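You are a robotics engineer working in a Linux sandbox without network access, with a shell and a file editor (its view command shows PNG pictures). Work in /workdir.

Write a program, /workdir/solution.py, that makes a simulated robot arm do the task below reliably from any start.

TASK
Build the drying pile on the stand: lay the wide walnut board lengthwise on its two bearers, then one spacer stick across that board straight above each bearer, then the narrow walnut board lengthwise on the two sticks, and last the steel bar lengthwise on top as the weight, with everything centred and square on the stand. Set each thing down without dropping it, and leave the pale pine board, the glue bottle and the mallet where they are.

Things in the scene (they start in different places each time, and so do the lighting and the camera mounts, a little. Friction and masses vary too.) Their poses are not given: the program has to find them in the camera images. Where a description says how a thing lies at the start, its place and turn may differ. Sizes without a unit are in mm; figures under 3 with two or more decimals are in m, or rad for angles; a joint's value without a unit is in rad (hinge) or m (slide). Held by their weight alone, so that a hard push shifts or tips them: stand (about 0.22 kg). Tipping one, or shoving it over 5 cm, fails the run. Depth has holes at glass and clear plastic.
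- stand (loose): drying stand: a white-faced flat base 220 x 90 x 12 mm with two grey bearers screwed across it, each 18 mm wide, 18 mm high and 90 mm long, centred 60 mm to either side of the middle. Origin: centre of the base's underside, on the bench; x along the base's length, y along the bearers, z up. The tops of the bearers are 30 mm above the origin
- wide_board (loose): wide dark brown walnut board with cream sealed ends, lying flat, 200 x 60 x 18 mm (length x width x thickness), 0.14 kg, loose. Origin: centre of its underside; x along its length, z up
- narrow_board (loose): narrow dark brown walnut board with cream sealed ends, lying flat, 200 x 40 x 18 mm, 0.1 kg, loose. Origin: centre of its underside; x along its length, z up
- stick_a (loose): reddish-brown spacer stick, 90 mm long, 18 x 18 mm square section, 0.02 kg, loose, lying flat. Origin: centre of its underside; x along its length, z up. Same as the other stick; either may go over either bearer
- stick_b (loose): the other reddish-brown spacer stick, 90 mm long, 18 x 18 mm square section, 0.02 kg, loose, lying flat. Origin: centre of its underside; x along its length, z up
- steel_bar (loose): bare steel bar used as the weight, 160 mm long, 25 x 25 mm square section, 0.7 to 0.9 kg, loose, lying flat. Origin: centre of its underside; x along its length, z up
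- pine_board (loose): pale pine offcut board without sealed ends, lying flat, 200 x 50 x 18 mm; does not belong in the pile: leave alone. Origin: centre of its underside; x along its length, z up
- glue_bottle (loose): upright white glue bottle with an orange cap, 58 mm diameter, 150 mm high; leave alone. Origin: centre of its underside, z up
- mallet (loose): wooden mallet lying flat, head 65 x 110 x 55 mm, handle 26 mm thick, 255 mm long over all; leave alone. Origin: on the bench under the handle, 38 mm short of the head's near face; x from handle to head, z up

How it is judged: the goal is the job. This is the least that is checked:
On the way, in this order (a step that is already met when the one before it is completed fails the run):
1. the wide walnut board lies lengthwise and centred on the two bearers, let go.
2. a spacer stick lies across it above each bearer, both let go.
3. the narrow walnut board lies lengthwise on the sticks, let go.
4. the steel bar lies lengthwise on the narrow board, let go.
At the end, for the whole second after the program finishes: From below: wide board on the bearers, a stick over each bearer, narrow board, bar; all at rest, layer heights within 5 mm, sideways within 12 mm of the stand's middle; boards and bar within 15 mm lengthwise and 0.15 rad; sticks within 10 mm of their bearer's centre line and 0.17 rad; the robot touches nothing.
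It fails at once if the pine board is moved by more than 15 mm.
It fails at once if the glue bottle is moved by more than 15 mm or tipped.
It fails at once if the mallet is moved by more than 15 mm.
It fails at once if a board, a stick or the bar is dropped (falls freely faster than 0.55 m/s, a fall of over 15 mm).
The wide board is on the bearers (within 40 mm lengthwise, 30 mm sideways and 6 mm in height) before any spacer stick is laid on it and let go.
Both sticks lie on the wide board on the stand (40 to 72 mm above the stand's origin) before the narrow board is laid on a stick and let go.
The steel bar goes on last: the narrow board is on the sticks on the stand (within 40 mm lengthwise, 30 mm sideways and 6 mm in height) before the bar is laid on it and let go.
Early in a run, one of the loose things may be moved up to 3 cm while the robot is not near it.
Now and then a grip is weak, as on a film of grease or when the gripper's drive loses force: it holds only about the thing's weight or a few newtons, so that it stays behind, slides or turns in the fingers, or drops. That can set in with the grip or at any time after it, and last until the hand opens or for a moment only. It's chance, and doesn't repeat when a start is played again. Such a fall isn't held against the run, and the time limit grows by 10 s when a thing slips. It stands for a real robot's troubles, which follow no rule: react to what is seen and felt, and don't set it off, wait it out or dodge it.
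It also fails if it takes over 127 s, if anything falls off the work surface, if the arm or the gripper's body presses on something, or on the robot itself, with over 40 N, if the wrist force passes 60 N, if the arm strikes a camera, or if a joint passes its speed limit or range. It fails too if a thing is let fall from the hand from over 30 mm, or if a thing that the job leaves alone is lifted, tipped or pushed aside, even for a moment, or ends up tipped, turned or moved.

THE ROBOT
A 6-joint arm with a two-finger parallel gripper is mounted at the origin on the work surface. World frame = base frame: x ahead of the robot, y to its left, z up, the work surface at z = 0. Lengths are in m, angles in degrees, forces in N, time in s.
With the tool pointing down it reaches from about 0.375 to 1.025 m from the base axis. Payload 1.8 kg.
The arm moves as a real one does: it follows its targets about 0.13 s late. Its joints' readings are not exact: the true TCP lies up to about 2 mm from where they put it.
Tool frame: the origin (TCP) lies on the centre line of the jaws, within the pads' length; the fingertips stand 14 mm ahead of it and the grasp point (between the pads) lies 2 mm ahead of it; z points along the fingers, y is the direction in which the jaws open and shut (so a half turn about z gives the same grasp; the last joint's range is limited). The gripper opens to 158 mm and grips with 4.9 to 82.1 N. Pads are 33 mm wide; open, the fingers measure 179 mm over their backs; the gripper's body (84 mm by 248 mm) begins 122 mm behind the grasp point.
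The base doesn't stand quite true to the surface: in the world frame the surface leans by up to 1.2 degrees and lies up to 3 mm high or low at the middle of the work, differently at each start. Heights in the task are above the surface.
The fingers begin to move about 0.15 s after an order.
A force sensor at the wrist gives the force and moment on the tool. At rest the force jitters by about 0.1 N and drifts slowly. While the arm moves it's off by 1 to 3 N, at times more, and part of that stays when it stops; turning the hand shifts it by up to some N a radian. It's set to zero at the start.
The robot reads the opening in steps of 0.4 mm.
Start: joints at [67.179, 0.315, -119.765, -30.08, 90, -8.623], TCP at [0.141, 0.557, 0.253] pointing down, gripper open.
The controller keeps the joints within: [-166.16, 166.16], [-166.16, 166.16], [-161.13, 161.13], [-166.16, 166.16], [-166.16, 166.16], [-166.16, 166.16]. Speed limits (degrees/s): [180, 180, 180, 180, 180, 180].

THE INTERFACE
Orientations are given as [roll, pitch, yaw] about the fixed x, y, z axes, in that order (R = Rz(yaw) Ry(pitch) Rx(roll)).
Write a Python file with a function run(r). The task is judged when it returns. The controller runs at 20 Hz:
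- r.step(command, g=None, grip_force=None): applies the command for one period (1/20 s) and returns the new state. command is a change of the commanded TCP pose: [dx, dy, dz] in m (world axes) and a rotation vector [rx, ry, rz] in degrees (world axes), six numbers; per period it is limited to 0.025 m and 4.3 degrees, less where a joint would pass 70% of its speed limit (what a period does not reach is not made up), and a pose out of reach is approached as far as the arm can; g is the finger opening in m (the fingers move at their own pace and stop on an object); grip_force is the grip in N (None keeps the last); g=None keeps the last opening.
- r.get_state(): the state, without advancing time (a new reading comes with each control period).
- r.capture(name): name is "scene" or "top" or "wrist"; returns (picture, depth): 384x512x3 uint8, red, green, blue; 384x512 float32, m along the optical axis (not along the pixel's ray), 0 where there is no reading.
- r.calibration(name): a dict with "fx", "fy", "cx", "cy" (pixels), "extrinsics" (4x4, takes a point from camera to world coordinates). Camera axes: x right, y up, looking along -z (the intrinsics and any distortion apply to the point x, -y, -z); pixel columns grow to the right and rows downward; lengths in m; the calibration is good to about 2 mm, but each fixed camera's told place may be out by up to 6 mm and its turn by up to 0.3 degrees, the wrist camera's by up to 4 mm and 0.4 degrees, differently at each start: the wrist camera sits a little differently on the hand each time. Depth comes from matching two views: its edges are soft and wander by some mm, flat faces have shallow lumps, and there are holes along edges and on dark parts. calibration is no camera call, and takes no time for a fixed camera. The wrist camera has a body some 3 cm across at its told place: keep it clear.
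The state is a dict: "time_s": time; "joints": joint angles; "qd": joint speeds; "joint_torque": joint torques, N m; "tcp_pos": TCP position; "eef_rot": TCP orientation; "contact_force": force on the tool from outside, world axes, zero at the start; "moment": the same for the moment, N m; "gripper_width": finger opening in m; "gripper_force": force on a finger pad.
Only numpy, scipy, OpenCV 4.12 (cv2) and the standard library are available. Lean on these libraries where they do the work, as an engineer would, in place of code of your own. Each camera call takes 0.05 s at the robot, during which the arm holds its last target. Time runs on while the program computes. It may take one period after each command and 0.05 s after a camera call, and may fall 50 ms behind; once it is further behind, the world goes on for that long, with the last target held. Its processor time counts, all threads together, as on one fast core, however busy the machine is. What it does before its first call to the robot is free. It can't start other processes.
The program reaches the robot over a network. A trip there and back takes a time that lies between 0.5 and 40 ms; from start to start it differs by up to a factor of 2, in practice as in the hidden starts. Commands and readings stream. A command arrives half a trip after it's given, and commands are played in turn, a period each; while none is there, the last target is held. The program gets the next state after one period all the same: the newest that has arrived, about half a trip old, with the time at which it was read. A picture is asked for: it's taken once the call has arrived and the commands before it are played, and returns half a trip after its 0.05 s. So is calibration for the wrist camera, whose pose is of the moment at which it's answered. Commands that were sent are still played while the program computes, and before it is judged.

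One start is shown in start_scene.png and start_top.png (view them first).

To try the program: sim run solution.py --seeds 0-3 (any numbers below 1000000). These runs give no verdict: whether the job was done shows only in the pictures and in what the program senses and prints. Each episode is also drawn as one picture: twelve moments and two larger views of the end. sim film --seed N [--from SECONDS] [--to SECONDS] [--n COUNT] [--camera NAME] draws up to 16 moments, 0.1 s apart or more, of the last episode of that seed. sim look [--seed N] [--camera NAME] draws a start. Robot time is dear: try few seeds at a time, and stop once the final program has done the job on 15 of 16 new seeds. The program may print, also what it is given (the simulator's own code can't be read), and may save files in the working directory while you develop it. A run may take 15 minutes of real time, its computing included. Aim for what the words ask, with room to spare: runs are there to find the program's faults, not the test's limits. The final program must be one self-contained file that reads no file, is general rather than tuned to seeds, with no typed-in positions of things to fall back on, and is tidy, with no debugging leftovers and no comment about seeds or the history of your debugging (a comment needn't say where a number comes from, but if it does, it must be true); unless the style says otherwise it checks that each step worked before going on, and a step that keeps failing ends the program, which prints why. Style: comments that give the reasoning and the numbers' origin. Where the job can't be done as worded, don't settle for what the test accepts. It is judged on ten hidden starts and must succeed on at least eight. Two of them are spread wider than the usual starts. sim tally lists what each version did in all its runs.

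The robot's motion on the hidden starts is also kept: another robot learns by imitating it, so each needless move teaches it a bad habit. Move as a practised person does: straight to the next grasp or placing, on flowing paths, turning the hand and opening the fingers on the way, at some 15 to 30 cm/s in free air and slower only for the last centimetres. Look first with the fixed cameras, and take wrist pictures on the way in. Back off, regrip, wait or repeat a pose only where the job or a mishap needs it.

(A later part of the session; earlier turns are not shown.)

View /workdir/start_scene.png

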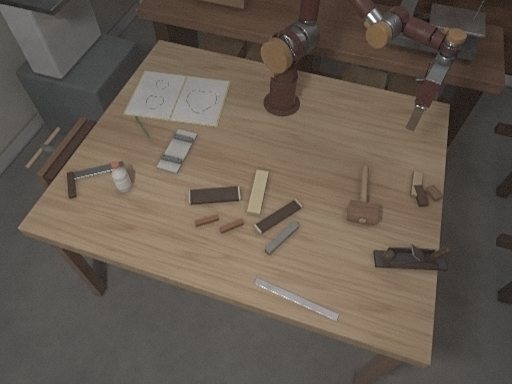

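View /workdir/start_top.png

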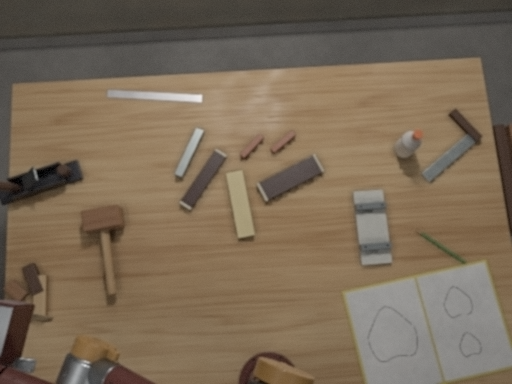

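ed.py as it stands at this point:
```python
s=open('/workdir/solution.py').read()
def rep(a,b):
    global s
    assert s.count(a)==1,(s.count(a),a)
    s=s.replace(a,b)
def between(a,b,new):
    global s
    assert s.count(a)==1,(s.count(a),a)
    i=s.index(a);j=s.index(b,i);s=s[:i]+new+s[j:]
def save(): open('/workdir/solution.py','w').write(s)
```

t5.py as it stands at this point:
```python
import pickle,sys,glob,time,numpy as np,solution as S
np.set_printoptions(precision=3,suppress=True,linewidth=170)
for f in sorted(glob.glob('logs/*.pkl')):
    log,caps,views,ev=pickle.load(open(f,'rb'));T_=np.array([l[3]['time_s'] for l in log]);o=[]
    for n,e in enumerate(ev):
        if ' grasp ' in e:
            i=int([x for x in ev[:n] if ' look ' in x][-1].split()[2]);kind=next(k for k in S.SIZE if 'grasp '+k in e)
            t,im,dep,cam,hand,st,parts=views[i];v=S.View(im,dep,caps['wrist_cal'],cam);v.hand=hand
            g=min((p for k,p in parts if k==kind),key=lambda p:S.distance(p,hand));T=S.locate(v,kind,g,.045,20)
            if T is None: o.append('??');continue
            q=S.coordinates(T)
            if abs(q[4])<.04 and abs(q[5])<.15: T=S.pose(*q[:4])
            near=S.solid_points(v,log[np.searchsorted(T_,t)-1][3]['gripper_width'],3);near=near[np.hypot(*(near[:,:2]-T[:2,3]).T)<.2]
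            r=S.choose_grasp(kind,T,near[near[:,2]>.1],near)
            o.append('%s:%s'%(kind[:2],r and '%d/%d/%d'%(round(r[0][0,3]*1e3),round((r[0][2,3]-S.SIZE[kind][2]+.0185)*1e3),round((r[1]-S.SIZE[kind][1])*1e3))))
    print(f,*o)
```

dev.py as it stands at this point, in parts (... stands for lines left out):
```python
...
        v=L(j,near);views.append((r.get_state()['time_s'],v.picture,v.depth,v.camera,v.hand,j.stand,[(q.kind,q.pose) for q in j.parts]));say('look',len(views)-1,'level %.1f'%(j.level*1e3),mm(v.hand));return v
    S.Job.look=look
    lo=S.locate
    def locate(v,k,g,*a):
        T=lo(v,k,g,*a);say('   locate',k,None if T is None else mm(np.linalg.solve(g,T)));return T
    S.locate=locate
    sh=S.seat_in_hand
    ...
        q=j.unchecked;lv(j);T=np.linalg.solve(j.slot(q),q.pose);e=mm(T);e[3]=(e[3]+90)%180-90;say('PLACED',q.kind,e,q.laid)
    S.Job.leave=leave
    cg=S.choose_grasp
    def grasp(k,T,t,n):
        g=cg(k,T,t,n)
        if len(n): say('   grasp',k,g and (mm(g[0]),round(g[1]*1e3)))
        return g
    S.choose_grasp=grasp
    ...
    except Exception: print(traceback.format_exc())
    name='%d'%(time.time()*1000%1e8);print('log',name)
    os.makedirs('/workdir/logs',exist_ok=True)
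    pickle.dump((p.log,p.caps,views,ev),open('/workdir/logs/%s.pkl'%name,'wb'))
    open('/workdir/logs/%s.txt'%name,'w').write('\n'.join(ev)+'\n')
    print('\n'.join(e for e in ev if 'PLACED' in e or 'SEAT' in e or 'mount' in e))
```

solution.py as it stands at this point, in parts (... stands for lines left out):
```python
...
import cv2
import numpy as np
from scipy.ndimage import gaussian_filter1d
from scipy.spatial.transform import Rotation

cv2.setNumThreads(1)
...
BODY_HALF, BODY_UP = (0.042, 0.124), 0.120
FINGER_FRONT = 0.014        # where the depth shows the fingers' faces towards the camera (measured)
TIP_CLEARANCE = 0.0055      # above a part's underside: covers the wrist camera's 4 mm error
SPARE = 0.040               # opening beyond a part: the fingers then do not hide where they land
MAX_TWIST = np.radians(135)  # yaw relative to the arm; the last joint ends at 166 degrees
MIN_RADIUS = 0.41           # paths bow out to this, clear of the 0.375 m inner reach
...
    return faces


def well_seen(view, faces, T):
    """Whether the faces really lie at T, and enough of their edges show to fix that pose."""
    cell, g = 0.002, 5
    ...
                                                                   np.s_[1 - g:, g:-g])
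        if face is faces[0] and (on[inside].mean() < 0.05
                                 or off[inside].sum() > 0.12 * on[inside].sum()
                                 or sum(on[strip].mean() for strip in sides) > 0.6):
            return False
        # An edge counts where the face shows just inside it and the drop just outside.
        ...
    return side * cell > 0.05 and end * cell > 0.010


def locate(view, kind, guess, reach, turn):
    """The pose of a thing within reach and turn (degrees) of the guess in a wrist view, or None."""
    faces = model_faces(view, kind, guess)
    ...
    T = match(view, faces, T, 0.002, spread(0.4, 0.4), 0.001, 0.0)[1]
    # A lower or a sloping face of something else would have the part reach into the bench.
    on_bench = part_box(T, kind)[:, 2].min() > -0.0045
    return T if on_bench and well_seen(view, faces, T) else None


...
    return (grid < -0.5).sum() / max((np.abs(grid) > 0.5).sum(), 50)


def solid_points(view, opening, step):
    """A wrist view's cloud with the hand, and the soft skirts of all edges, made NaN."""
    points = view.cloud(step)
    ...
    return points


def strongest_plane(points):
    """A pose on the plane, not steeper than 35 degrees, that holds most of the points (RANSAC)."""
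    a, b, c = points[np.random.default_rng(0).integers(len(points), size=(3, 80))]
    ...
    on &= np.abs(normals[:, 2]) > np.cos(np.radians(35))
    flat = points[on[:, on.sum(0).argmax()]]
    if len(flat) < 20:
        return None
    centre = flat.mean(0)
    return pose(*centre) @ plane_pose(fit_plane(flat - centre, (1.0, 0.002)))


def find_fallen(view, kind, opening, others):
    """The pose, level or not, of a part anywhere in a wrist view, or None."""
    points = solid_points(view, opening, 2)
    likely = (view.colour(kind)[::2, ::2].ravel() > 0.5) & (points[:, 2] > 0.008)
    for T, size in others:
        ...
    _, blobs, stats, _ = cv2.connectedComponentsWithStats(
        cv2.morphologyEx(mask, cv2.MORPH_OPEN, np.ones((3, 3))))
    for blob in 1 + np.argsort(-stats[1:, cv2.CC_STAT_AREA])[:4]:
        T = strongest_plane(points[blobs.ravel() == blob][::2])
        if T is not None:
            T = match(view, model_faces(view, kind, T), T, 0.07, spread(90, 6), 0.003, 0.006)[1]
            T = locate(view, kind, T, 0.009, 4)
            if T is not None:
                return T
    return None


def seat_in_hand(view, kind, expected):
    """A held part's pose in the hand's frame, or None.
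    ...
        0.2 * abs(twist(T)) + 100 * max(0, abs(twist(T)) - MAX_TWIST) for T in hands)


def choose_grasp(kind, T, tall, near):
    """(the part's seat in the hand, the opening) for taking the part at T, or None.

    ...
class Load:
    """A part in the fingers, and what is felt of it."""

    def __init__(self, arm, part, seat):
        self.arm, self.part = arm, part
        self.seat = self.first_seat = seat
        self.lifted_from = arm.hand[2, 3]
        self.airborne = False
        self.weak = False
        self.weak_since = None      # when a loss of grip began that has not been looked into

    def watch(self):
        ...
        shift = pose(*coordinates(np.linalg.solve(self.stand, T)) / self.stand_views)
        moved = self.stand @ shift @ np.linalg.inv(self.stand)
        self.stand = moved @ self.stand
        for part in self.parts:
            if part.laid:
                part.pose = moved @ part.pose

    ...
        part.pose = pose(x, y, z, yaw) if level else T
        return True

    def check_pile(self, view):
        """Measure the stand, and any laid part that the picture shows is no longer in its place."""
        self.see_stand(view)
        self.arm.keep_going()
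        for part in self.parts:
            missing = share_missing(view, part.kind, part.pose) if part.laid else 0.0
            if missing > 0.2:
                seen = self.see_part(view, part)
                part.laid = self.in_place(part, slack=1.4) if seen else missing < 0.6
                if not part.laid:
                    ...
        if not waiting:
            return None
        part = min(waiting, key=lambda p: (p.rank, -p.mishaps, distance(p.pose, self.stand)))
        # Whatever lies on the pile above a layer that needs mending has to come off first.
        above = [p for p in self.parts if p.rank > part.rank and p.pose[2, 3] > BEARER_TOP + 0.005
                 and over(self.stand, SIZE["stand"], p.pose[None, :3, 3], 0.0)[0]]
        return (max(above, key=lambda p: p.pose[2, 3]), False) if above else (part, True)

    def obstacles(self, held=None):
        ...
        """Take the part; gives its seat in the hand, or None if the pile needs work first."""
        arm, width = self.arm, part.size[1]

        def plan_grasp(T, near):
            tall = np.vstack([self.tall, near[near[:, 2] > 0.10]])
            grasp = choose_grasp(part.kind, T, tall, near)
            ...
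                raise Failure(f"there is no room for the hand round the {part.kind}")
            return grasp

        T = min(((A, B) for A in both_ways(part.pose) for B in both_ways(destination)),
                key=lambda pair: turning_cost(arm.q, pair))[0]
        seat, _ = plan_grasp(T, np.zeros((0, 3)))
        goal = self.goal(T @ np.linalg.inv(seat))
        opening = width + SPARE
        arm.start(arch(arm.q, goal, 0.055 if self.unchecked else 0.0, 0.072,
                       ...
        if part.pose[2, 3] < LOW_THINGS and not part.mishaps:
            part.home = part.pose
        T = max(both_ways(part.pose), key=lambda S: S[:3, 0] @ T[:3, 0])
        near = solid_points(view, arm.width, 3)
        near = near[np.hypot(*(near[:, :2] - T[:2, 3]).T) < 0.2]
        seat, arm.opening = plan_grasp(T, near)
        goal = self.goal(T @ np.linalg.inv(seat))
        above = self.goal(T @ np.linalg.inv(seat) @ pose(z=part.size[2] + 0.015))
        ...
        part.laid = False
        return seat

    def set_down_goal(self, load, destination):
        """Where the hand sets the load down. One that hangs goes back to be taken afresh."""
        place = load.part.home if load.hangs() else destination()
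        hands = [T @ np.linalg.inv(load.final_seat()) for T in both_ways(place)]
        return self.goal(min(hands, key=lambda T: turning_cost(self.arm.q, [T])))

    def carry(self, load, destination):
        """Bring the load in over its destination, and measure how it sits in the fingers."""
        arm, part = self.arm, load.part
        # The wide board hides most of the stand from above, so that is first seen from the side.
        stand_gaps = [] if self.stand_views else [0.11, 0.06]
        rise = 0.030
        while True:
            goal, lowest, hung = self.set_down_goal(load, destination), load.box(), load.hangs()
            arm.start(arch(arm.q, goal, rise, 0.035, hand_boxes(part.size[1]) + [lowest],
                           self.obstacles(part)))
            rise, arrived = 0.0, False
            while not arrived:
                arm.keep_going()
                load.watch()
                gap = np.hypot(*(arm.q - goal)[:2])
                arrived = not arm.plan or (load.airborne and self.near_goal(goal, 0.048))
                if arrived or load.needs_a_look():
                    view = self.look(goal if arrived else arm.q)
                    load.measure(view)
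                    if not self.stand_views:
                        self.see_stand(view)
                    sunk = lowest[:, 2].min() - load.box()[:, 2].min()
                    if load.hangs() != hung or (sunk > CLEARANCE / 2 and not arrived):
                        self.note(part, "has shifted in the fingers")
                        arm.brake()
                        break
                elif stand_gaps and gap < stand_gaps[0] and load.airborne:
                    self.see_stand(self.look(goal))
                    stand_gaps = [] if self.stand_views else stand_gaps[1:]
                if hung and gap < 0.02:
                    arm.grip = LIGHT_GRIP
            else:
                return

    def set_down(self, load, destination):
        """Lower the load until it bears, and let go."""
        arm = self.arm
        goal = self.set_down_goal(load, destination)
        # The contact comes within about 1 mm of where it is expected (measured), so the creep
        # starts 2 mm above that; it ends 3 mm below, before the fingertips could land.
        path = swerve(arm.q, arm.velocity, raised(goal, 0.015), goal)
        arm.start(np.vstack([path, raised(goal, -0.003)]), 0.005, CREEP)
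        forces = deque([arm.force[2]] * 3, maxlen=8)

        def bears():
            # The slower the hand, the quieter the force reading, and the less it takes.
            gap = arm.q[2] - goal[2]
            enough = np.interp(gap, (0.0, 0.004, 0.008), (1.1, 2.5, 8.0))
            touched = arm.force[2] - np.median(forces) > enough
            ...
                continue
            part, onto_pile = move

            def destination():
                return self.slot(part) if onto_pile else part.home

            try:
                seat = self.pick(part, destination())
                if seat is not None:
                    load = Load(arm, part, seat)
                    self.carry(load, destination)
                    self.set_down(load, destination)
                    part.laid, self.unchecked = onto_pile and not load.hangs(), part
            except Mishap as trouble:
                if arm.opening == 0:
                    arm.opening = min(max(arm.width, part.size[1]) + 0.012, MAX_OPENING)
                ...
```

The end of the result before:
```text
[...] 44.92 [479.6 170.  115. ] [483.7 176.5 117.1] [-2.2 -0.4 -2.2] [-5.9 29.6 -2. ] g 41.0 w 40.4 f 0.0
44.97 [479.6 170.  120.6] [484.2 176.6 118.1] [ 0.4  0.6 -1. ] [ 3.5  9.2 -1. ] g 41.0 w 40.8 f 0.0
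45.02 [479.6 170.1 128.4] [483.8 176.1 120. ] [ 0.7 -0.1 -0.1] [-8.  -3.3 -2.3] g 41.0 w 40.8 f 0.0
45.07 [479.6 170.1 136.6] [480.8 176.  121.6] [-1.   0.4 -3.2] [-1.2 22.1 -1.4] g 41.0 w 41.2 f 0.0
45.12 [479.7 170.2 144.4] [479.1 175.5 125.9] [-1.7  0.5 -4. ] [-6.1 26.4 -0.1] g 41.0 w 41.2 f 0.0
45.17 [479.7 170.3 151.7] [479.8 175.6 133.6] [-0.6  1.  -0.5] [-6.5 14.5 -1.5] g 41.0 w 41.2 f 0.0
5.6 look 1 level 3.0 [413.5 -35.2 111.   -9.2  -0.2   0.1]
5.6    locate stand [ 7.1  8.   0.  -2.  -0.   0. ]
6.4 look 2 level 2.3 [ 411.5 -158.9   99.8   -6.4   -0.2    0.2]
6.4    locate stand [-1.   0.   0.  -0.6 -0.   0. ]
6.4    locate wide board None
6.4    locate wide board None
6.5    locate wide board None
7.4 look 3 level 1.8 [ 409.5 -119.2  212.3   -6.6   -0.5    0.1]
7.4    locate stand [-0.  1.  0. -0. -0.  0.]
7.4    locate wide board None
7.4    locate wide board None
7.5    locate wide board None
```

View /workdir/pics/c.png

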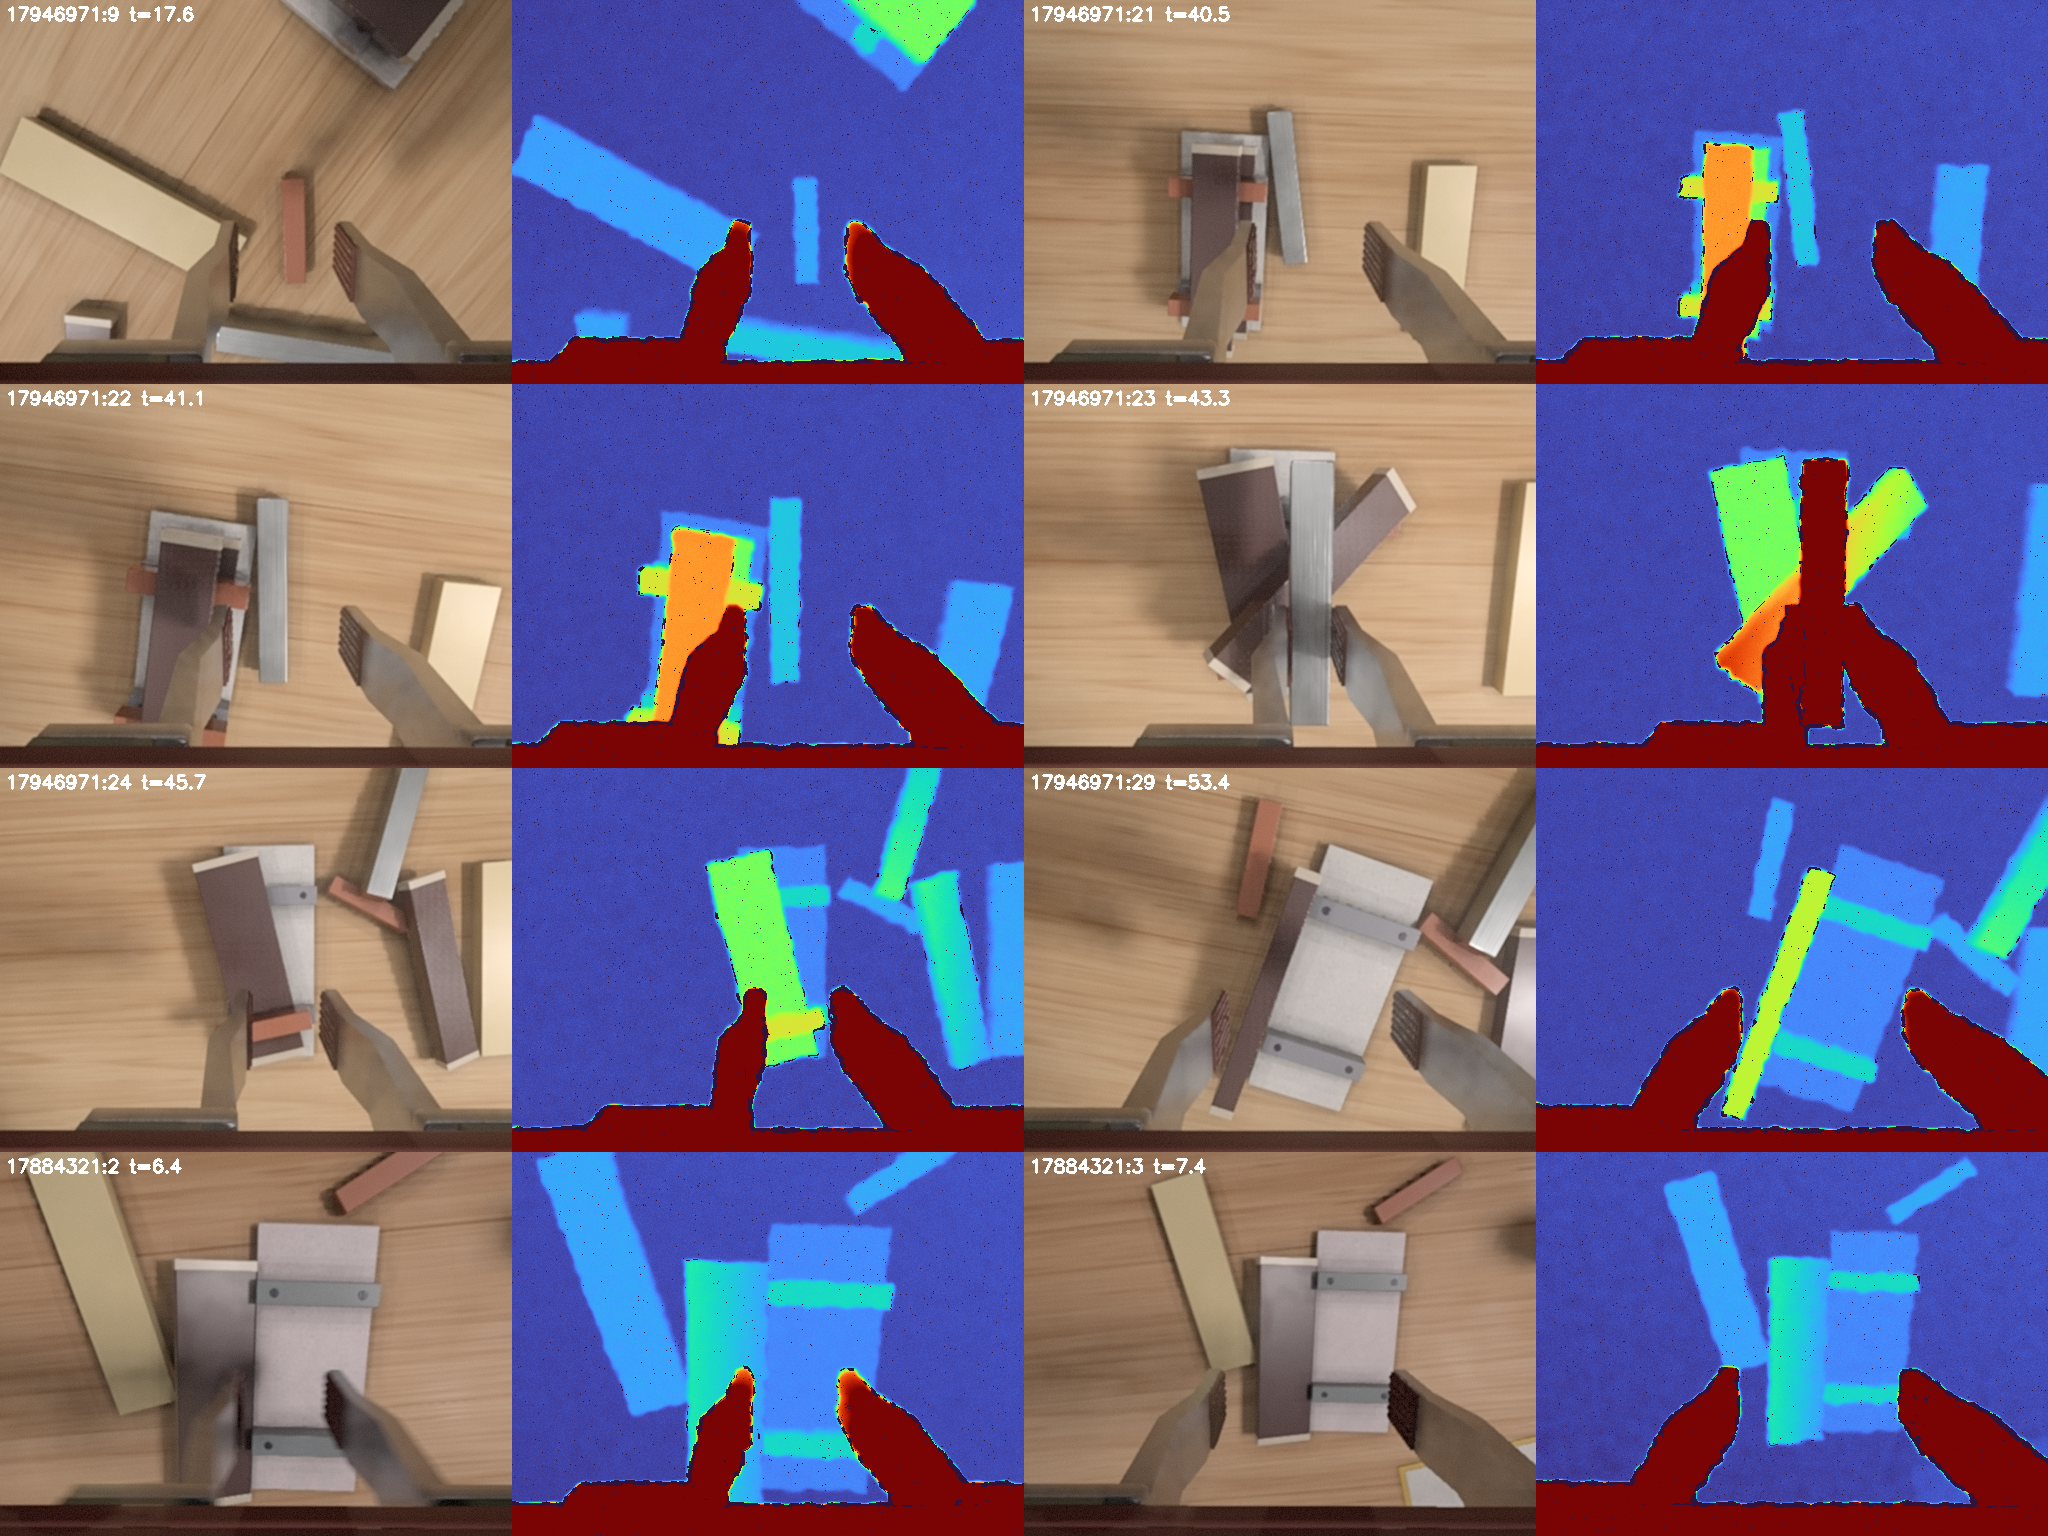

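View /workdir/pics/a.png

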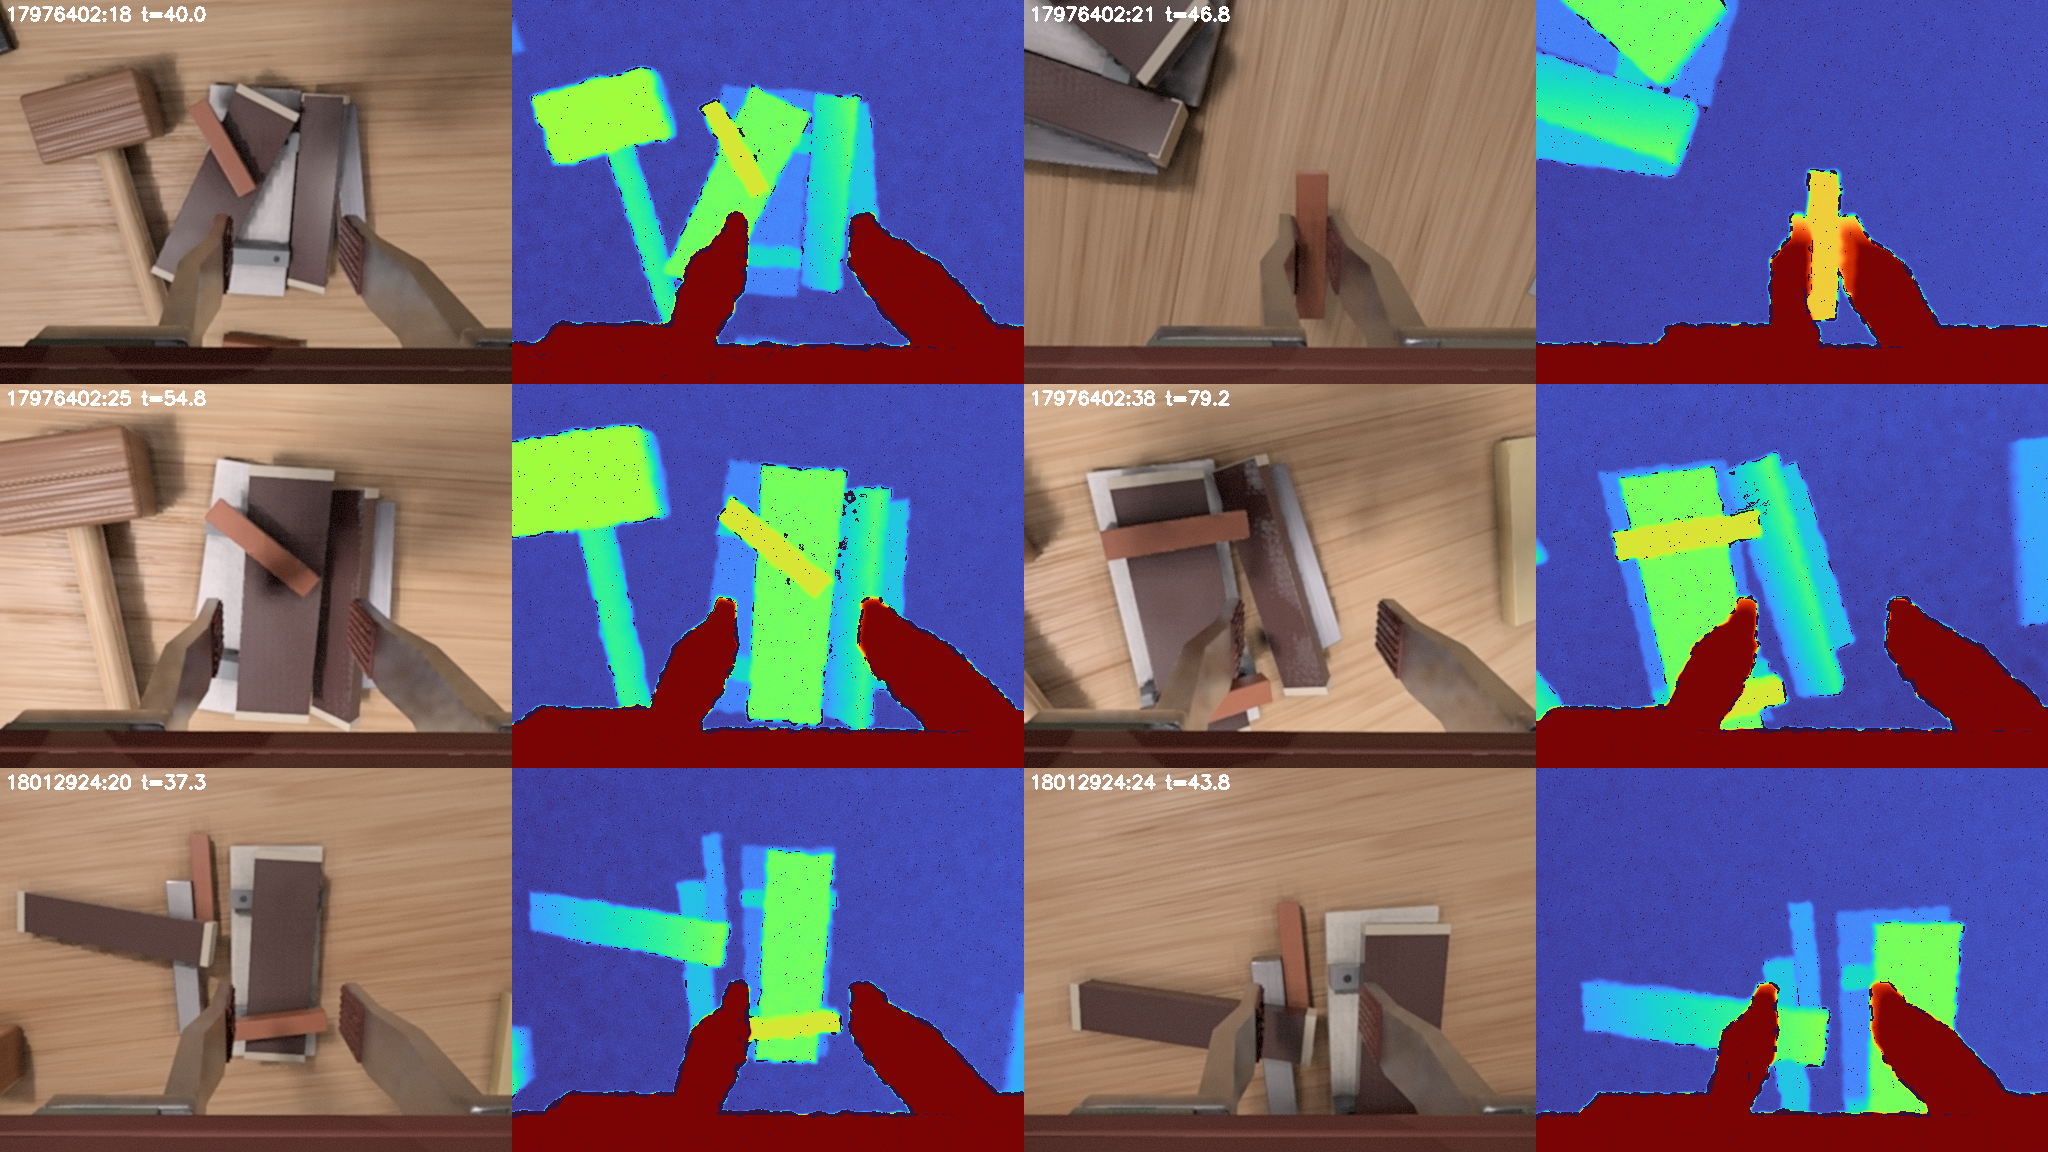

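```bash
cd /workdir; python3 - <<'E'
from ed import *
rep("from scipy.spatial.transform","from scipy.spatial import cKDTree\nfrom scipy.spatial.transform")
between("def solid_points","def strongest_plane",'''def hand_pixels(view, opening, step):
    """Which of every step-th pixel of a wrist view show the hand itself."""
    x, y, z = into(view.hand, view.cloud(step)).T
    hand = (z > 0.10) | ((z > -TIP - 0.005) & (np.abs(x) < 0.03)
                         & (np.abs(np.abs(y) - opening / 2 - 0.010) < 0.022))
    hand = hand.reshape(view.depth[::step, ::step].shape).astype(np.uint8)
    return cv2.dilate(hand, np.ones((3, 3), np.uint8)).ravel() > 0


def solid_points(view, hand, step):
    """A wrist view's cloud with the hand's pixels, and the soft skirts of all edges, made NaN."""
    points = view.cloud(step)
    steep = cv2.morphologyEx(cv2.medianBlur(view.depth, 3), cv2.MORPH_GRADIENT,
                             np.ones((3, 3), np.uint8)) > 0.004
    points[hand | steep[::step, ::step].ravel()] = np.nan
    return points


def surroundings(view, opening, kind, T):
    """In the frame of the part at T: the points that a finger could meet, and the doubtful ones.

    A finger hides the ground that it is about to land on. Whatever runs in behind it is taken to
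    go on there for 25 mm, enough for the corner of a board.
    """
    step, size = 3, SIZE[kind]
    hand = hand_pixels(view, opening, step)
    points = into(T, solid_points(view, hand, step))
    here = np.eye(4)
    points = points[over(here, size, points, 0.13) & ~over(here, size, points, 0.006)
                    & (points[:, 2] > TIP_CLEARANCE - size[2])]
    if not len(points):
        return points, points
    eye = into(T, view.camera[:3, 3])
    rays = into(T, view.cloud(step)[hand]) - eye
    hidden = eye - rays * eye[2] / rays[:, 2:]
    hidden = hidden[over(here, size, hidden, 0.045) & ~over(here, size, hidden, 0.006)]
    gaps, nearest = cKDTree(points[:, :2]).query(hidden[:, :2], distance_upper_bound=0.025)
    found = np.isfinite(gaps)
    return points, np.c_[hidden[found, :2], points[nearest[found], 2]]


''')
rep("solid_points(view, opening, 2)","solid_points(view, hand_pixels(view, opening, 2), 2)")
between("def choose_grasp","# ------",'''def choose_grasp(kind, T, tall, seen=np.zeros((0, 3)), doubtful=np.zeros((0, 3))):
    """(the part's seat in the hand, the opening) for taking the part at T.

    The middle, held upright, is best. The grasp moves along the part, or leans, only as far as
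    it must for the fingers to miss its surroundings and the body to miss the tall things: at
    bench level the body is 10 mm lower than the bottle's cap.
    """
    length, width, height = SIZE[kind]
    furthest = min(length / 2 - 0.02, 0.04 if kind == "bar" else 0.08)   # the bar is heavy
    options = sorted(((shift, lean) for shift in np.arange(-0.08, 0.081, 0.01)
                      for lean in spread(20, 10) if abs(shift) < furthest + 1e-6),
                     key=lambda option: abs(option[0]) + 0.25 * abs(option[1]))
    tall = np.vstack([tall, seen[seen[:, 2] > 0.08] @ T[:3, :3].T + T[:3, 3]])

    # What to avoid, room for a finger, margin round the body and a higher hold: from ample to
    # what just does.
    both = np.vstack([seen, doubtful])
    for near, wanted, margin, higher in ((both, 0.014, 0.018, 0.0), (both, 0.009, 0.012, 0.0),
                                         (seen, 0.009, 0.008, 0.0), (seen, 0.005, 0.005, 0.004)):
        x, y, z = near[near[:, 2] > TIP_CLEARANCE + higher - height].T
        # The fingers bulge outwards above the pads, and the points stop 2 mm short of an edge.
        gaps = np.abs(y) - width / 2 - FINGER - 0.015 * ramp(z, 0.015, 0.05) - 0.002
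        for shift, lean in options:
            in_way = np.abs(x - shift) < PAD_HALF + 0.005 + 0.03 * abs(lean)
            room = np.partition(np.r_[gaps[in_way], np.ones(3)], 2)[2]   # two strays do not count
            if room < wanted:
                continue
            lift = TIP_CLEARANCE + higher + TIP * np.cos(lean) + PAD_HALF * abs(np.sin(lean))
            hand = pose(shift, 0, lift - height, pitch=lean)
            q = coordinates(T @ hand)
            if safe_heights(q[None], [body_box()], tall, margin, 0.0)[0] + 0.005 < q[2]:
                # Half the room goes inside each finger and half outside; 12 mm inside is plenty.
                return np.linalg.inv(hand), width + min(room, 0.024)
    raise Failure(f"there is no room for the hand round the {kind}")


''')
between("        def plan_grasp","        T = min(((A","")
rep("seat, _ = plan_grasp(T, np.zeros((0, 3)))","seat, _ = choose_grasp(part.kind, T, self.tall)")
between("        near = solid_points(view, arm.width","        goal = self.goal(T @","""        seat, arm.opening = choose_grasp(part.kind, T, self.tall,
                                         *surroundings(view, arm.width, part.kind, T))
""")
rep("# opening beyond a part: the fingers then do not hide where they land","# opening beyond a part on the way in, so that the camera sees round it")

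# fallen parts may touch a neighbour
rep("def well_seen(view, faces, T):","def well_seen(view, faces, T, free_sides):")
rep("for strip in sides) > 0.6):","for strip in sides) > 2.6 - free_sides):")
rep("def locate(view, kind, guess, reach, turn):","def locate(view, kind, guess, reach, turn, free_sides=2):")
rep("on_bench and well_seen(view, faces, T)","on_bench and well_seen(view, faces, T, free_sides)")
between("        T = strongest_plane(","    return None\n\n\ndef seat_in","""        own = points[blobs.ravel() == blob][::2]
        T = strongest_plane(own)
        if T is None:
            continue
        # It may lie against a neighbour of its own height, so colour has a say in the outline
        # (widened by the cream ends), and the fit must take in the blob.
        evidence = face_evidence(view, T, SIZE[kind][2])
        shape = cv2.dilate((blobs == blob).astype(np.uint8), np.ones((7, 7), np.uint8))
        evidence[(cv2.resize(shape, evidence.shape[::-1]) == 0) & (evidence > 0)] = -0.3
        face = Face(evidence, np.eye(4), *SIZE[kind][:2])
        T = match(view, [face], T, 0.07, spread(90, 6), 0.003, 0.006)[1]
        T = locate(view, kind, T, 0.003, 4, free_sides=1)
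        if T is not None and over(T, SIZE[kind], own, 0.005).mean() > 0.5:
            return T
""")

# a load goes aside if it hangs or the pile has given way
rep("""        self.airborne = False
""","""        self.airborne = False
        self.aside = False          # whether it goes back to its first place, to be taken afresh
""")
between("    def set_down_goal","    def set_down(self",'''    def set_down_goal(self, load, destination):
        place = load.part.home if load.aside else destination()
        hands = [T @ np.linalg.inv(load.final_seat()) for T in both_ways(place)]
        return self.goal(min(hands, key=lambda T: turning_cost(self.arm.q, [T])))

    def inspect_load(self, load, goal, arrived):
        """Take a picture with the load in hand; gives the reason for a new path, if there is one."""
        part, lowest = load.part, load.box()[:, 2].min()
        view = self.look(goal if arrived else self.arm.q)
        load.measure(view)
        if not self.stand_views:
            self.see_stand(view)
        if not load.aside and load.hangs():
            load.aside = True
            return "has swung round in the fingers"
        if not arrived and load.box()[:, 2].min() < lowest - CLEARANCE / 2:
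            return "has sunk in the fingers"
        if arrived and part.mishaps and not load.aside:
            self.check_layers(view)
            load.aside = any(p.rank < part.rank and not p.laid for p in self.parts)
            return "has no pile to go on" if load.aside else None
        return None

    def carry(self, load, destination):
        """Bring the load in over its destination, and measure how it sits in the fingers."""
        arm, part = self.arm, load.part
        # The wide board hides most of the stand from above, so that is first seen from the side.
        stand_gaps = [] if self.stand_views else [0.11, 0.06]
        rise = 0.030
        while True:
            goal = self.set_down_goal(load, destination)
            arm.start(arch(arm.q, goal, rise, 0.035, hand_boxes(part.size[1]) + [load.box()],
                           self.obstacles(part)))
            arrived = trouble = None
            while not (arrived or trouble):
                arm.keep_going()
                load.watch()
                gap = np.hypot(*(arm.q - goal)[:2])
                arrived = not arm.plan or (load.airborne and self.near_goal(goal, 0.048))
                if load.hangs() and gap < 0.02:
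                    arm.grip = LIGHT_GRIP
                if arrived or load.needs_a_look():
                    trouble = self.inspect_load(load, goal, arrived)
                elif stand_gaps and gap < stand_gaps[0] and load.airborne:
                    self.see_stand(self.look(goal))
                    stand_gaps = [] if self.stand_views else stand_gaps[1:]
            if not trouble:
                return
            self.note(part, trouble)
            arm.brake()
            rise = 0.0

''')
rep("""                    load = Load(arm, part, seat)
                    self.carry(load, destination)
                    self.set_down(load, destination)
                    part.laid, self.unchecked = onto_pile and not load.hangs(), part
""","""                    load = Load(arm, part, seat, aside=not onto_pile)
                    self.carry(load)
                    self.set_down(load)
                    part.laid, self.unchecked = not load.aside, part
""")
rep("def __init__(self, arm, part, seat):","def __init__(self, arm, part, seat, aside):")
rep("self.aside = False          #","self.aside = aside          #")
rep("""
            def destination():
                return self.slot(part) if onto_pile else part.home

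            try:
                seat = self.pick(part, destination())""","""            try:
                seat = self.pick(part, self.slot(part) if onto_pile else part.home)""")
import ed
ed.s=ed.s.replace("load, destination)","load)").replace("else destination()","else self.slot(load.part)")
between("    def check_pile","        for part in self.parts:\n            missing",'''    def check_pile(self, view):
        self.see_stand(view)
        self.arm.keep_going()
        self.check_layers(view)

    def check_layers(self, view):
        """Measure again any laid part that the picture shows is no longer in its place."""
''')
between("        # Whatever lies on the pile above","        return (max(above","""        # Whatever lies on that part, or on the pile above its layer, has to come off first.
        def in_the_way(other):
            on_part = over(part.pose, part.size, face_points(other.pose, other.size), 0.0).any()
            on_pile = covers(self.stand, "stand", other.pose) and other.pose[2, 3] > BEARER_TOP
            return (on_part and other.pose[2, 3] > part.pose[2, 3] + 0.010 and not other.laid
                    or on_pile and other.rank > part.rank)

        above = [other for other in self.parts if in_the_way(other)]
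""")
save()
E
python3 - <<'E'
import re
s=open('/workdir/dev.py').read()
s=s.replace("def grasp(k,T,t,n):\n        g=cg(k,T,t,n)\n        if len(n):","def grasp(k,T,t,*n):\n        g=cg(k,T,t,*n)\n        if n:").replace("def locate(v,k,g,*a):\n        T=lo(v,k,g,*a)","def locate(v,k,g,*a,**kw):\n        T=lo(v,k,g,*a,**kw)")
open('/workdir/dev.py','w').write(s)
s=open('/workdir/t5.py').read()
s=re.sub(r"            near=.*\n            r=.*\n","            t0=time.process_time()\n            try: r=S.choose_grasp(kind,T,np.zeros((0,3)),*S.surroundings(v,log[np.searchsorted(T_,t)-1][3]['gripper_width'],kind,T))\n            except S.Failure: r=None\n            if time.process_time()-t0>.02: o.append('(%.3f)'%(time.process_time()-t0))\n",s).replace('.0185','.0195')
open('/workdir/t5.py','w').write(s)
E
OMP_NUM_THREADS=1 python3 t5.py
cat > t7.py <<'E'
import pickle,numpy as np,solution as S
np.set_printoptions(precision=1,suppress=True,linewidth=170)
mm=lambda T:(lambda q:np.r_[q[:3]*1e3,np.degrees(q[3:])])(S.coordinates(T))
for n,i,k in (('17884321',2,'wide board'),('17884321',3,'wide board'),('17496139',-1,'stick'),('17496139',-2,'stick'),('17448558',2,'wide board'),('17462905',3,'wide board'),('17473208',2,'wide board'),('17473208',4,'wide board'),('17511953',6,'stick'),('17946971',21,'bar'),('17946971',24,'narrow board'),('18012924',20,'narrow board'),('17492930',9,'stick')):
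    log,caps,views,ev=pickle.load(open('logs/%s.pkl'%n,'rb'));t,im,dep,cam,hand,st,parts=views[i];T_=np.array([l[3]['time_s'] for l in log])
    v=S.View(im,dep,caps['wrist_cal'],cam);v.hand=hand;w=log[np.searchsorted(T_,t)-1][3]['gripper_width']
    known=[(st@f.offset,(f.length,f.width)) for f in S.model_faces(v,'stand',st)]+[(p,S.SIZE[q]) for q,p in parts if q!=k]
    if n=='17496139': known.append((max((p for q,p in parts if q==k),key=lambda p:S.distance(p,hand)),S.SIZE[k]))
    T=S.find_fallen(v,k,w,known);g=None
    if T is not None:
        try: g=S.choose_grasp(k,T,np.zeros((0,3)),*S.surroundings(v,w,k,T));g=mm(g[0]),round(g[1]*1e3)
        except S.Failure: pass
    print(n,i,k,None if T is None else mm(T),g)
E
python3 t7.py
```

```text
logs/16702580.pkl (0.021) wi:0/0/24 st:0/0/24 st:0/0/24 na:0/0/24 ba:0/0/24
logs/16919209.pkl wi:0/0/24 st:0/0/23 st:0/0/24 na:0/0/24 ba:0/0/24
logs/16923761.pkl wi:10/0/16 st:0/0/24 st:0/0/24 st:0/0/24 na:0/0/24 ba:0/0/24
logs/16941707.pkl wi:0/0/24 st:-10/0/22 st:0/0/24 st:0/0/24 st:0/0/24 na:0/0/24 ba:0/0/24
logs/16954321.pkl wi:0/0/24 st:-10/0/15 st:0/0/24 st:0/0/24 na:0/0/24 na:0/0/24 na:0/0/24 ba:0/0/24
logs/16992573.pkl wi:0/0/24 wi:0/0/24 st:0/0/24 st:0/0/24 st:0/0/24 na:0/0/24 ba:0/0/24
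logs/17000103.pkl wi:0/0/24 wi:0/0/24 wi:0/0/24 st:0/0/24 st:0/0/24 na:0/0/24 ba:0/0/24
logs/17334999.pkl wi:0/0/24 st:0/0/24 st:0/0/24 na:0/0/24 ba:0/0/24
logs/17336808.pkl wi:0/0/24 st:0/0/24 st:0/0/24 na:0/0/19 ba:0/0/24
logs/17347334.pkl wi:0/0/24 st:0/0/24 st:0/0/24 na:0/0/24 ba:0/0/24
logs/17349516.pkl wi:0/0/24 st:0/0/24 st:0/0/24 na:0/0/24 ba:0/0/24
logs/17389876.pkl wi:0/0/24 st:0/0/24 st:0/0/24 na:0/0/24 ba:0/0/24
logs/17403644.pkl wi:0/0/24 st:0/0/19 st:0/0/24 na:0/0/24 ba:0/0/24 ba:0/0/24
logs/17448558.pkl wi:0/0/24 ??
logs/17462905.pkl wi:0/0/24 ??
logs/17473208.pkl ?? ??
logs/17492930.pkl wi:0/0/24 ?? st:-10/0/17 st:0/0/24 st:0/0/24 na:0/0/24 ba:0/0/24
logs/17496139.pkl wi:0/0/24 st:0/0/24
logs/17511953.pkl wi:0/0/24 st:0/0/24 st:0/0/24 st:0/0/24 st:0/0/24 st:0/0/24 st:20/0/10 na:0/0/24 ba:0/0/24
logs/17884321.pkl wi:0/0/24
logs/17945470.pkl wi:0/0/24 wi:0/0/24 st:0/0/24 st:0/0/24 st:20/0/17 st:0/0/24 na:0/0/24 ba:0/0/24
logs/17946971.pkl wi:0/0/24 wi:0/0/24 st:0/0/14 st:0/0/24 st:10/0/18 st:0/0/24 na:0/0/24 ba:0/0/24 (0.021) ba:20/-4/6 st:0/0/24
logs/17952991.pkl wi:-20/0/15 wi:0/0/21 st:0/0/24 st:0/0/24 na:0/0/24 na:0/0/24 na:0/0/24 na:0/0/24 ba:0/0/24
logs/17976402.pkl wi:0/0/24 st:0/0/24 st:0/0/24 na:0/0/24 na:0/0/16 ba:0/0/24 ba:0/0/20 ?? wi:0/0/24 st:0/0/24 wi:70/0/14 st:0/0/24 st:0/0/24 (0.029) na:None
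logs/18012924.pkl wi:0/0/24 wi:10/0/11 st:0/0/24 st:0/0/24 st:0/0/24 na:0/0/24 ba:0/0/24 st:0/0/24 st:None
17884321 2 wide board None None
17884321 3 wide board [ 397.6 -107.9   26.6   -7.9   -0.5   17.7] None
17496139 -1 stick None None
17496139 -2 stick None None
17448558 2 wide board [475.4 176.2  48.2  19.4   0.1  -0.1] (array([ 0. ,  0. , -1.5,  0. , -0. ,  0. ]), 84)
17462905 3 wide board [454.9 262.4  48.1  -2.4  -0.1   0. ] (array([ 0. ,  0. , -1.5,  0. , -0. ,  0. ]), 84)
17473208 2 wide board None None
17473208 4 wide board None None
17511953 6 stick None None
17946971 21 bar [553.8 108.6  24.8   7.4  -0.2   0.8] None
17946971 24 narrow board [471.4   5.7  29.7  14.8  -4.1  15.2] (array([-20. ,   0. ,  -1.5,   0. ,  -0. ,   0. ]), 57)
18012924 20 narrow board [641.  189.7  32.6  73.6   9.6  -1.9] (array([ 0. ,  0. , -1.5,  0. , -0. ,  0. ]), 64)
17492930 9 stick [ 561.6 -113.7   66.1   92.     0.3   -2.9] (array([ 0. ,  0. , -1.5,  0. , -0. ,  0. ]), 42)
```

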